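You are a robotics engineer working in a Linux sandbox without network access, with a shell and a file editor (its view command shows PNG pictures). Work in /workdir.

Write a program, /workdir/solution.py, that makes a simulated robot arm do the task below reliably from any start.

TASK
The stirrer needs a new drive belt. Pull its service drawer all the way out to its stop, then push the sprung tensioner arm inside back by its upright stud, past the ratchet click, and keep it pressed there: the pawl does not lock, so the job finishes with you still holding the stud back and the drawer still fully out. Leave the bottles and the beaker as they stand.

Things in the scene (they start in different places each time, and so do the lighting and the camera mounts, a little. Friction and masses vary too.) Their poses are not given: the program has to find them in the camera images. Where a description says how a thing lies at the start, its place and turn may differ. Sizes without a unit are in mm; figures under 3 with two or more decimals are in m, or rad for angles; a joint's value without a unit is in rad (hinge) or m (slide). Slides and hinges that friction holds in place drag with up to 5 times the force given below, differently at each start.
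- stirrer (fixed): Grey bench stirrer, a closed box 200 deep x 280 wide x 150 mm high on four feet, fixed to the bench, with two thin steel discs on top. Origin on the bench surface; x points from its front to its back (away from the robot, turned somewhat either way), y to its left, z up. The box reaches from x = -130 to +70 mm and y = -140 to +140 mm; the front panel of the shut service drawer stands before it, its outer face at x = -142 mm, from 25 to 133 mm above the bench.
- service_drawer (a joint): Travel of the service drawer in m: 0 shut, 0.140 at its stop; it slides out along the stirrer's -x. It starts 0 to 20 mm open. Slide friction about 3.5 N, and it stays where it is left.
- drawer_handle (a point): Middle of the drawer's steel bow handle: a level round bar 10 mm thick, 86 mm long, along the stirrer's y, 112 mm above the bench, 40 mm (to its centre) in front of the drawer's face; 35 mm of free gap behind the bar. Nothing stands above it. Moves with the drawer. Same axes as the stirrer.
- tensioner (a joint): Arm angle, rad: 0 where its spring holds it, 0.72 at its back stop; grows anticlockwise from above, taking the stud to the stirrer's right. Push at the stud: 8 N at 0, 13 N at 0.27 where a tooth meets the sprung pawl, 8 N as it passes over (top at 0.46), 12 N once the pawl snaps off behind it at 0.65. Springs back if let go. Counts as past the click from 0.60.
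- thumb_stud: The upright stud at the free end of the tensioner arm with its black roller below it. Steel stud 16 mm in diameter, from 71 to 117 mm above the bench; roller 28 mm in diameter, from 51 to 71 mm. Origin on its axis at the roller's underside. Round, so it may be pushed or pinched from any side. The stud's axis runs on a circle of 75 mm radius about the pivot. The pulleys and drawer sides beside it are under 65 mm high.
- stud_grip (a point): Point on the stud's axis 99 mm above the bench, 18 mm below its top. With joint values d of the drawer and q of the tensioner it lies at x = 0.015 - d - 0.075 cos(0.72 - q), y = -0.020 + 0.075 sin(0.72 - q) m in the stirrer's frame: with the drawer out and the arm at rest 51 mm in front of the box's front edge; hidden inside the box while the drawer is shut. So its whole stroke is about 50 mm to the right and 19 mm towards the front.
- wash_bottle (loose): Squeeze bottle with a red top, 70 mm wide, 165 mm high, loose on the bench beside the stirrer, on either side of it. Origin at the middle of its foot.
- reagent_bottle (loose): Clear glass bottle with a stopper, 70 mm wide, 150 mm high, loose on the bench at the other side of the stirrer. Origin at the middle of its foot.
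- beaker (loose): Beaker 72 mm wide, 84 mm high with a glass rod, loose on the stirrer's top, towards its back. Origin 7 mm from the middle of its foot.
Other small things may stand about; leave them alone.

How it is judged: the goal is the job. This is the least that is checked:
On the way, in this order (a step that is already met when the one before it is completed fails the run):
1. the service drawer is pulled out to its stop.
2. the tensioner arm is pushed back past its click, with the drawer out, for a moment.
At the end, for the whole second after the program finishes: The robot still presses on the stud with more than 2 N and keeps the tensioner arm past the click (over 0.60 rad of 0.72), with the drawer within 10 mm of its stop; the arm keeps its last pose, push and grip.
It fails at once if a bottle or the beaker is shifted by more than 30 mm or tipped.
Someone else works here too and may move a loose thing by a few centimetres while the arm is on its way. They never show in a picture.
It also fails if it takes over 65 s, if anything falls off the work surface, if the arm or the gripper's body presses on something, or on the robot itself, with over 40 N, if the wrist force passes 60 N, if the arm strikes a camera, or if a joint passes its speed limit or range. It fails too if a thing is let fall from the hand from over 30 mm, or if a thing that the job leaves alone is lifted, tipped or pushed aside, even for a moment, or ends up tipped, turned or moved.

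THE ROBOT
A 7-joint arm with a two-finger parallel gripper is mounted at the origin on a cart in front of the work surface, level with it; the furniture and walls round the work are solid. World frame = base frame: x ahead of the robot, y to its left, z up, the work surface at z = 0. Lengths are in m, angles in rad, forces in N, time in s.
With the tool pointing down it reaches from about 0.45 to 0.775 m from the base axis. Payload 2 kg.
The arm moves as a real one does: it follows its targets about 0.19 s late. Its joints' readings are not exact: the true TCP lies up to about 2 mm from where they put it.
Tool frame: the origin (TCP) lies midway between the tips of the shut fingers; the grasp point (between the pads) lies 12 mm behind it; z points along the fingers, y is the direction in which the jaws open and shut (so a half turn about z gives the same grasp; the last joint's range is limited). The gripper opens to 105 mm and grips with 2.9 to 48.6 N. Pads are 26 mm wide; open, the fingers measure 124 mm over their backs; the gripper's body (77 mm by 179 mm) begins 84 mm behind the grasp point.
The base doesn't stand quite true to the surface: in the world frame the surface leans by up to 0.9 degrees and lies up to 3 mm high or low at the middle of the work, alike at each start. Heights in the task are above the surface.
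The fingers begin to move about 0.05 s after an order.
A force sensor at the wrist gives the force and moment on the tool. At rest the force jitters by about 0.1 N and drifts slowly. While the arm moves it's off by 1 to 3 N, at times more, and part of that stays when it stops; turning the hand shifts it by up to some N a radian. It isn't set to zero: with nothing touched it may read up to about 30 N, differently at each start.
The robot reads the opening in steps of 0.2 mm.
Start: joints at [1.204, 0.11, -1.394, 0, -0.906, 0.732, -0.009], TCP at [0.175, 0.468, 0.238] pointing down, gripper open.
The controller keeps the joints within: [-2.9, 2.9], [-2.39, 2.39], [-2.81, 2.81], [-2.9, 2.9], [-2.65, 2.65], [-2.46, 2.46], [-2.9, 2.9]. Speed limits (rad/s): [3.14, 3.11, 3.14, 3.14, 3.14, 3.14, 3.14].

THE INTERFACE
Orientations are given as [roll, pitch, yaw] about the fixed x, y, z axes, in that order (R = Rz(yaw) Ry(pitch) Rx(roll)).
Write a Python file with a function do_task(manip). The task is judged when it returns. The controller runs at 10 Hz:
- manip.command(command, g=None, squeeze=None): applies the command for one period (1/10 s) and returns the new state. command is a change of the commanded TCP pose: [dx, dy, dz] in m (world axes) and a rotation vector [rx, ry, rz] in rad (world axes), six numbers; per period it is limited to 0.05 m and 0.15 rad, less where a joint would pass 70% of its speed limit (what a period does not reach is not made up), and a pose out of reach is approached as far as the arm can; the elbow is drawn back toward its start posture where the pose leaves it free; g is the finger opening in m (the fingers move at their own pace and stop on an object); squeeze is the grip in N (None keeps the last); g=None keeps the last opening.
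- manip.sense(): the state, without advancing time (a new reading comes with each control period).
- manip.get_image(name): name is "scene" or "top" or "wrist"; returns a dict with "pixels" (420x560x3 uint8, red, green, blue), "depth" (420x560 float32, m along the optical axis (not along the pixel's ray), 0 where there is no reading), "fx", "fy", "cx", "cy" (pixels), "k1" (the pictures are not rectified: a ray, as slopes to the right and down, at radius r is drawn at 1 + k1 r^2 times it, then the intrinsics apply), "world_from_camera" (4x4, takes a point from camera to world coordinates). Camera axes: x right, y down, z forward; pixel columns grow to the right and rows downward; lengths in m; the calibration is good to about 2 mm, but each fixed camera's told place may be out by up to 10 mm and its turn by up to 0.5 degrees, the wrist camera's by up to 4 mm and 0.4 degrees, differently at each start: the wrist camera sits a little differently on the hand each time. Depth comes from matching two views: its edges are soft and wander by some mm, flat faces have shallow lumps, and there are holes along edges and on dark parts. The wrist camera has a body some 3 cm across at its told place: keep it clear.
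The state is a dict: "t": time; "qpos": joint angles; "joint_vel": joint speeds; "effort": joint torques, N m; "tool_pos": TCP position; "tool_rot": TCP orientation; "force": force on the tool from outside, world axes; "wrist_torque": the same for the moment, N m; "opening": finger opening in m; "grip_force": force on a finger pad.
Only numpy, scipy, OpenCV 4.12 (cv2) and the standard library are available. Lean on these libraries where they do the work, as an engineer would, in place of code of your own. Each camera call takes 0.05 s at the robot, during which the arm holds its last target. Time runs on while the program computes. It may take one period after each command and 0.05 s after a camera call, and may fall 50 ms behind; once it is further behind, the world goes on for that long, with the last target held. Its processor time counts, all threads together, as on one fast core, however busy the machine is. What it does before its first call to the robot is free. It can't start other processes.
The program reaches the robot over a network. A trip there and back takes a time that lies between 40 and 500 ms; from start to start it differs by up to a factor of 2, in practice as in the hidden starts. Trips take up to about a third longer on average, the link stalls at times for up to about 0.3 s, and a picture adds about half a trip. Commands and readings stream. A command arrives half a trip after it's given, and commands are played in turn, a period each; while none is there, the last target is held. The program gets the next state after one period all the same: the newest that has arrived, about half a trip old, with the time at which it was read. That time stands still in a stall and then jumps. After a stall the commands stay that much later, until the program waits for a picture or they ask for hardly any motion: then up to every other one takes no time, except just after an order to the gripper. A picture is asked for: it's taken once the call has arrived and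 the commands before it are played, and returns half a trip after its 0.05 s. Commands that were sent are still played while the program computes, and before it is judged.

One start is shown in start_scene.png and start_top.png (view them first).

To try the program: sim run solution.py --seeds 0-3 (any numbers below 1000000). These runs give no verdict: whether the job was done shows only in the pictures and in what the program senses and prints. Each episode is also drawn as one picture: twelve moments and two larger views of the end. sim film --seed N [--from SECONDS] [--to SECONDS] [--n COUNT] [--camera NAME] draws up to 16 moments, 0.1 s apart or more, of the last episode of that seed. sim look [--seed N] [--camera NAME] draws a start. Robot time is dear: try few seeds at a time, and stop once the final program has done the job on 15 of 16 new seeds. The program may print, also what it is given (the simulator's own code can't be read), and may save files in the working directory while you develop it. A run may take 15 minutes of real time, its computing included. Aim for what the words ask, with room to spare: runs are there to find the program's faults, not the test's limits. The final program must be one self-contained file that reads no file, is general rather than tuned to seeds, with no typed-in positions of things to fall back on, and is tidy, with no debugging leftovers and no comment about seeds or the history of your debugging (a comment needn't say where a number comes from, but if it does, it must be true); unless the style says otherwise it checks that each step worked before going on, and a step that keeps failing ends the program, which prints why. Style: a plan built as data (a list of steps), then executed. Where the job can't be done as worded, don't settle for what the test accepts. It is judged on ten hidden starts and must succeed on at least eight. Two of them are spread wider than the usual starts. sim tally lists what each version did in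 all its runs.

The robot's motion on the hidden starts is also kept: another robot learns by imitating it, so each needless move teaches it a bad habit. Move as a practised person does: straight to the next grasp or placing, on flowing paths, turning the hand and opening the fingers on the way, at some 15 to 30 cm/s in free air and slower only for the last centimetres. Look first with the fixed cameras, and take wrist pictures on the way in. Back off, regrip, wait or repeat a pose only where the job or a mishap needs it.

View /workdir/start_scene.png

View /workdir/start_top.png

```bash
cd /workdir; ls -la; sim --help; sim run --help; python3 -c "import sys; print(sys.version)"; nproc
```

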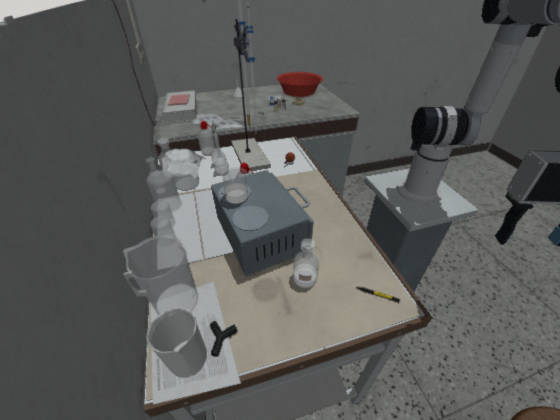

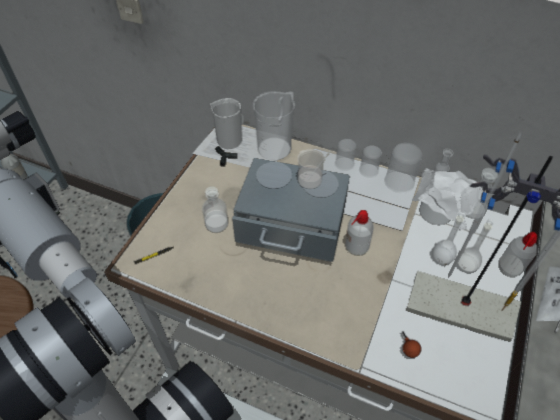

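```text
total 620
drwxr-xr-x  3 agent agent   4096 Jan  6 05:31 .
drwxr-xr-x 23 root  root    4096 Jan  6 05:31 ..
drwxr-xr-x  2 agent agent   4096 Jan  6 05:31 pics
-rw-r--r--  1 agent agent 323218 Jan  1  1970 start_scene.png
-rw-r--r--  1 agent agent 297335 Jan  1  1970 start_top.png
usage: sim [-h] {run,look,film,tally} ...

positional arguments:
  {run,look,film,tally}

options:
  -h, --help            show this help message and exit
usage: sim run [-h] [--seeds SEEDS] [--film] program

positional arguments:
  program

options:
  -h, --help     show this help message and exit
  --seeds SEEDS
  --film
3.13.15 (main, Aug  5 2026, 12:25:43) [GCC 15.3.0]
4
```

```bash
cd /workdir; sim look --help; sim film --help; mkdir -p data; cat > grab.py <<'E'
import numpy as np, pickle, time, os
def do_task(m):
    s=m.sense(); print(s)
    out={'s':s}
    for n in ('top','scene','wrist'):
        im=m.get_image(n); out[n]=im
        print(n,m.sense()['t'],{k:np.round(v,4) for k,v in im.items() if k not in('pixels','depth')})
    pickle.dump(out,open('/workdir/data/g_%d.pkl'%(time.time()*1000),'wb'))
E
time sim run grab.py --seeds 0-5; ls data pics; python3 -c "import matplotlib"
```

```text
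usage: sim look [-h] [--seed SEED] [--camera CAMERA]

options:
  -h, --help       show this help message and exit
  --seed SEED
  --camera CAMERA
usage: sim film [-h] [--seed SEED] [--from START] [--to STOP] [--n N]
                [--camera CAMERA]

options:
  -h, --help       show this help message and exit
  --seed SEED
  --from START
  --to STOP
  --n N
  --camera CAMERA
seed 0: ran (1.92 s)
  peaks (forces smoothed over 0.04 s; joint_speed as a share of its limit): {'wrist_N': 0.03, 'joint_speed': 0.0}
  printed:
    {'t': 0.0, 'qpos': array([ 1.20410156e+00,  1.10655795e-01, -1.39455557e+00,  7.79550816e-05,
           -9.06103969e-01,  7.31699163e-01, -8.89623797e-03]), 'joint_vel': array([-0.00107388, -0.00047754, -0.00066563,  0.00017638, -0.00021453,
            0.00097523,  0.00023969]), 'effort': array([-1.21514426e-01, -3.04697508e+01,  1.76246400e+01, -5.57091055e-01,
            1.47467945e+00, -1.73068765e-02,  1.28253137e-02]), 'tool_pos': array([0.17496543, 0.46809129, 0.23787608]), 'tool_rot': array([ 3.14150222e+00, -1.42109656e-03, -1.92858962e+00]), 'force': array([ 2.17864549,  4.05633678, -6.78600602]), 'wrist_torque': array([ 0.17459026, -0.02290343,  0.0407117 ]), 'grip_force': 0.0, 'opening': 0.10527}
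    top 0.15 {'fx': np.float64(496.5423), 'fy': np.float64(496.5423), 'cx': np.float64(275.0555), 'cy': np.float64(207.3581), 'k1': np.float64(-0.0655), 'world_from_camera': array([[ 4.0090e-01, -7.1920e-01,  5.6740e-01, -1.2150e-01],
           [-9.1610e-01, -3.1400e-01,  2.4930e-01, -2.4320e-01],
           [-1.1000e-03, -6.1980e-01, -7.8480e-01,  1.1473e+00],
           [ 0.0000e+00,  0.0000e+00,  0.0000e+00,  1.0000e+00]])}
    scene 0.375 {'fx': np.float64(278.7778), 'fy': np.float64(278.7778), 'cx': np.float64(279.3844), 'cy': np.float64(208.4492), 'k1': np.float64(-0.0418), 'world_from_camera': array([[-0.9538,  0.2028, -0.2218,  0.7733],
           [ 0.3004,  0.6241, -0.7213,  0.6696],
           [-0.0078, -0.7546, -0.6562,  0.67  ],
           [ 0.    ,  0.    ,  0.    ,  1.    ]])}
    wrist 0.5667 {'fx': np.float64(405.9162), 'fy': np.float64(405.9162), 'cx': np.float64(282.7753), 'cy': np.float64(211.6267), 'k1': np.float64(0.018), 'world_from_camera': array([[ 0.937 , -0.3356, -0.0967,  0.2031],
           [-0.3492, -0.9012, -0.2567,  0.5438],
           [-0.001 ,  0.2743, -0.9616,  0.4152],
           [ 0.    ,  0.    ,  0.    ,  1.    ]])}
seed 1: ran (1.9 s)
  peaks (forces smoothed over 0.04 s; joint_speed as a share of its limit): {'wrist_N': 0.03, 'joint_speed': 0.0}
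  printed:
    {'t': 0.0, 'qpos': array([ 1.20410413e+00,  1.10658148e-01, -1.39455915e+00,  7.53990517e-05,
           -9.06103244e-01,  7.31705955e-01, -8.90131354e-03]), 'joint_vel': array([-9.24358561e-04, -9.77998889e-05,  1.28521337e-03,  1.06096585e-03,
           -8.61726541e-05,  1.99081948e-04,  5.32639756e-04]), 'effort': array([-1.19651421e-01, -3.04558882e+01,  1.76313042e+01, -5.40589265e-01,
            1.48702802e+00, -1.19826941e-02,  1.26082638e-02]), 'tool_pos': array([0.17496401, 0.4680882 , 0.23787333]), 'tool_rot': array([ 3.14150466e+00, -1.43311954e-03, -1.92858215e+00]), 'force': array([ 0.56785821, -3.96043958, -1.75238386]), 'wrist_torque': array([ 0.00590077, -0.02758624,  0.04944318]), 'grip_force': 0.0, 'opening': 0.10527}
    top 0.15 {'fx': np.float64(496.5423), 'fy': np.float64(496.5423), 'cx': np.float64(275.0555), 'cy': np.float64(207.3581), 'k1': np.float64(-0.0655), 'world_from_camera': array([[ 0.3909, -0.7384,  0.5495, -0.1267],
           [-0.9202, -0.2993,  0.2524, -0.2524],
           [-0.0219, -0.6043, -0.7965,  1.1396],
           [ 0.    ,  0.    ,  0.    ,  1.    ]])}
    scene 0.35 {'fx': np.float64(278.7778), 'fy': np.float64(278.7778), 'cx': np.float64(279.3844), 'cy': np.float64(208.4492), 'k1': np.float64(-0.0418), 'world_from_camera': array([[-0.9688,  0.1647, -0.1851,  0.7911],
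           [ 0.2477,  0.6535, -0.7152,  0.6892],
           [ 0.0032, -0.7388, -0.674 ,  0.6688],
           [ 0.    ,  0.    ,  0.    ,  1.    ]])}
    wrist 0.55 {'fx': np.float64(405.9162), 'fy': np.float64(405.9162), 'cx': np.float64(282.7753), 'cy': np.float64(211.6267), 'k1': np.float64(0.018), 'world_from_camera': array([[ 0.937 , -0.3356, -0.0967,  0.2031],
           [-0.3492, -0.9012, -0.2567,  0.5438],
           [-0.001 ,  0.2743, -0.9616,  0.4152],
           [ 0.    ,  0.    ,  0.    ,  1.    ]])}
seed 2: ran (1.81 s)
  peaks (forces smoothed over 0.04 s; joint_speed as a share of its limit): {'wrist_N': 0.03, 'joint_speed': 0.0}
  printed:
    {'t': 0.0, 'qpos': array([ 1.20410759e+00,  1.10658236e-01, -1.39455750e+00,  7.77156210e-05,
           -9.06106037e-01,  7.31708016e-01, -8.89960221e-03]), 'joint_vel': array([ 0.00058605,  0.00031017,  0.00079398, -0.00056907, -0.0002124 ,
           -0.00032266,  0.00021656]), 'effort': array([-1.21764512e-01, -3.04686125e+01,  1.76105856e+01, -5.57242263e-01,
            1.47847724e+00, -1.63660464e-02, -2.16920328e-03]), 'tool_pos': array([0.17496107, 0.46808804, 0.23787382]), 'tool_rot': array([ 3.14150232e+00, -1.43638921e-03, -1.92858025e+00]), 'force': array([-0.16406306, -1.43236994, -5.84842729]), 'wrist_torque': array([-0.02690938, -0.0777477 ,  0.01860731]), 'grip_force': 0.0, 'opening': 0.10527}
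    top 0.125 {'fx': np.float64(496.5423), 'fy': np.float64(496.5423), 'cx': np.float64(275.0555), 'cy': np.float64(207.3581), 'k1': np.float64(-0.0655), 'world_from_camera': array([[ 0.3856, -0.7346,  0.5583, -0.1367],
           [-0.9224, -0.2918,  0.2531, -0.2619],
           [-0.023 , -0.6126, -0.7901,  1.173 ],
           [ 0.    ,  0.    ,  0.    ,  1.    ]])}
    scene 0.3083 {'fx': np.float64(278.7778), 'fy': np.float64(278.7778), 'cx': np.float64(279.3844), 'cy': np.float64(208.4492), 'k1': np.float64(-0.0418), 'world_from_camera': array([[-0.9669,  0.1634, -0.1958,  0.7673],
           [ 0.2548,  0.6517, -0.7144,  0.6725],
           [ 0.0108, -0.7407, -0.6718,  0.6747],
           [ 0.    ,  0.    ,  0.    ,  1.    ]])}
    wrist 0.4667 {'fx': np.float64(405.9162), 'fy': np.float64(405.9162), 'cx': np.float64(282.7753), 'cy': np.float64(211.6267), 'k1': np.float64(0.018), 'world_from_camera': array([[ 0.937 , -0.3356, -0.0967,  0.2031],
           [-0.3492, -0.9012, -0.2567,  0.5438],
           [-0.001 ,  0.2743, -0.9616,  0.4152],
           [ 0.    ,  0.    ,  0.    ,  1.    ]])}
seed 3: ran (1.93 s)
  peaks (forces smoothed over 0.04 s; joint_speed as a share of its limit): {'wrist_N': 0.03, 'joint_speed': 0.0}
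  printed:
    {'t': 0.0, 'qpos': array([ 1.20410510e+00,  1.10657774e-01, -1.39456007e+00,  7.74238011e-05,
           -9.06099788e-01,  7.31704602e-01, -8.89879249e-03]), 'joint_vel': array([ 5.23057340e-05,  5.11980051e-04, -2.05833350e-05, -3.30990695e-04,
           -7.07790529e-04, -1.19922570e-03,  8.32179633e-05]), 'effort': array([-1.07690431e-01, -3.04626927e+01,  1.76178230e+01, -5.69902256e-01,
            1.47811684e+00, -8.31988662e-03,  1.55014329e-02]), 'tool_pos': array([0.17496332, 0.46809009, 0.23787334]), 'tool_rot': array([ 3.14150268e+00, -1.42883191e-03, -1.92858357e+00]), 'force': array([1.94301449, 0.05778542, 0.3095806 ]), 'wrist_torque': array([-0.00344947, -0.0263524 ,  0.00884306]), 'grip_force': 0.0, 'opening': 0.10527}
    top 0.1583 {'fx': np.float64(496.5423), 'fy': np.float64(496.5423), 'cx': np.float64(275.0555), 'cy': np.float64(207.3581), 'k1': np.float64(-0.0655), 'world_from_camera': array([[ 0.4135, -0.7256,  0.55  , -0.122 ],
           [-0.9105, -0.3243,  0.2567, -0.262 ],
           [-0.0079, -0.6069, -0.7948,  1.167 ],
           [ 0.    ,  0.    ,  0.    ,  1.    ]])}
    scene 0.3667 {'fx': np.float64(278.7778), 'fy': np.float64(278.7778), 'cx': np.float64(279.3844), 'cy': np.float64(208.4492), 'k1': np.float64(-0.0418), 'world_from_camera': array([[-0.9651,  0.1608, -0.2068,  0.7782],
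           [ 0.2613,  0.6467, -0.7166,  0.6851],
           [ 0.0185, -0.7456, -0.6661,  0.6792],
           [ 0.    ,  0.    ,  0.    ,  1.    ]])}
    wrist 0.5833 {'fx': np.float64(405.9162), 'fy': np.float64(405.9162), 'cx': np.float64(282.7753), 'cy': np.float64(211.6267), 'k1': np.float64(0.018), 'world_from_camera': array([[ 0.937 , -0.3356, -0.0967,  0.2031],
           [-0.3492, -0.9012, -0.2567,  0.5438],
           [-0.001 ,  0.2743, -0.9616,  0.4152],
           [ 0.    ,  0.    ,  0.    ,  1.    ]])}
seed 4: ran (1.72 s)
  peaks (forces smoothed over 0.04 s; joint_speed as a share of its limit): {'wrist_N': 0.03, 'joint_speed': 0.0}
  printed:
    {'t': 0.0, 'qpos': array([ 1.20410474e+00,  1.10658257e-01, -1.39455823e+00,  7.94828111e-05,
           -9.06102708e-01,  7.31704427e-01, -8.90436490e-03]), 'joint_vel': array([-3.47002029e-04, -5.08133118e-04, -2.88224823e-04,  4.17538273e-04,
           -3.15622727e-04, -7.81896945e-04,  8.05667868e-05]), 'effort': array([-1.16789702e-01, -3.04798315e+01,  1.76127572e+01, -5.54700037e-01,
            1.47181060e+00,  1.88369109e-03, -5.52739921e-03]), 'tool_pos': array([0.17496253, 0.46808992, 0.23787371]), 'tool_rot': array([ 3.14150060e+00, -1.43020103e-03, -1.92857822e+00]), 'force': array([-4.91011864, -0.4703459 , -1.45093644]), 'wrist_torque': array([-0.02251437,  0.13903236,  0.06526285]), 'grip_force': 0.0, 'opening': 0.10527}
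    top 0.1167 {'fx': np.float64(496.5423), 'fy': np.float64(496.5423), 'cx': np.float64(275.0555), 'cy': np.float64(207.3581), 'k1': np.float64(-0.0655), 'world_from_camera': array([[ 0.3627, -0.7381,  0.5689, -0.1237],
           [-0.9316, -0.2719,  0.2412, -0.2547],
           [-0.0234, -0.6175, -0.7863,  1.1345],
           [ 0.    ,  0.    ,  0.    ,  1.    ]])}
    scene 0.2583 {'fx': np.float64(278.7778), 'fy': np.float64(278.7778), 'cx': np.float64(279.3844), 'cy': np.float64(208.4492), 'k1': np.float64(-0.0418), 'world_from_camera': array([[-0.9693,  0.1551, -0.1907,  0.7843],
           [ 0.2455,  0.6522, -0.7172,  0.6947],
           [ 0.0131, -0.742 , -0.6703,  0.6941],
           [ 0.    ,  0.    ,  0.    ,  1.    ]])}
    wrist 0.3917 {'fx': np.float64(405.9162), 'fy': np.float64(405.9162), 'cx': np.float64(282.7753), 'cy': np.float64(211.6267), 'k1': np.float64(0.018), 'world_from_camera': array([[ 0.937 , -0.3356, -0.0967,  0.2031],
           [-0.3492, -0.9012, -0.2567,  0.5438],
           [-0.001 ,  0.2743, -0.9616,  0.4152],
           [ 0.    ,  0.    ,  0.    ,  1.    ]])}
seed 5: ran (1.82 s)
  peaks (forces smoothed over 0.04 s; joint_speed as a share of its limit): {'wrist_N': 0.03, 'joint_speed': 0.0}
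  printed:
    {'t': 0.0, 'qpos': array([ 1.20410529e+00,  1.10655534e-01, -1.39455889e+00,  7.35078510e-05,
           -9.06102220e-01,  7.31701201e-01, -8.90514265e-03]), 'joint_vel': array([-0.00055289, -0.00096045,  0.00049214,  0.00016044, -0.00025708,
           -0.00186671, -0.00051228]), 'effort': array([-1.11007676e-01, -3.04831985e+01,  1.76254624e+01, -5.76283096e-01,
            1.46930908e+00, -1.98087830e-02,  1.84824022e-02]), 'tool_pos': array([0.17496498, 0.46809014, 0.23787485]), 'tool_rot': array([ 3.14150662e+00, -1.42448482e-03, -1.92857729e+00]), 'force': array([ 0.8737192 , -4.75123212, -0.94871862]), 'wrist_torque': array([-0.3021242 , -0.01442045, -0.19330858]), 'grip_force': 0.0, 'opening': 0.10527}
    top 0.1333 {'fx': np.float64(496.5423), 'fy': np.float64(496.5423), 'cx': np.float64(275.0555), 'cy': np.float64(207.3581), 'k1': np.float64(-0.0655), 'world_from_camera': array([[ 0.3764, -0.7296,  0.571 , -0.1479],
           [-0.9263, -0.2867,  0.2444, -0.2553],
           [-0.0146, -0.6209, -0.7837,  1.1658],
           [ 0.    ,  0.    ,  0.    ,  1.    ]])}
    scene 0.3 {'fx': np.float64(278.7778), 'fy': np.float64(278.7778), 'cx': np.float64(279.3844), 'cy': np.float64(208.4492), 'k1': np.float64(-0.0418), 'world_from_camera': array([[-0.972 ,  0.1545, -0.1772,  0.7821],
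           [ 0.2351,  0.6249, -0.7445,  0.6998],
           [-0.0043, -0.7653, -0.6437,  0.6696],
           [ 0.    ,  0.    ,  0.    ,  1.    ]])}
    wrist 0.475 {'fx': np.float64(405.9162), 'fy': np.float64(405.9162), 'cx': np.float64(282.7753), 'cy': np.float64(211.6267), 'k1': np.float64(0.018), 'world_from_camera': array([[ 0.937 , -0.3356, -0.0967,  0.2031],
           [-0.3492, -0.9012, -0.2567,  0.5438],
           [-0.001 ,  0.2743, -0.9616,  0.4152],
           [ 0.    ,  0.    ,  0.    ,  1.    ]])}
6 run
data:
g_1799213538945.pkl
g_1799213538998.pkl
g_1799213539048.pkl
g_1799213539120.pkl
g_1799213544380.pkl
g_1799213544448.pkl

pics:

real	0m13.772s
user	0m0.029s
sys	0m0.000s
Traceback (most recent call last):
  File "<string>", line 1, in <module>
    import matplotlib
ModuleNotFoundError: No module named 'matplotlib'
```

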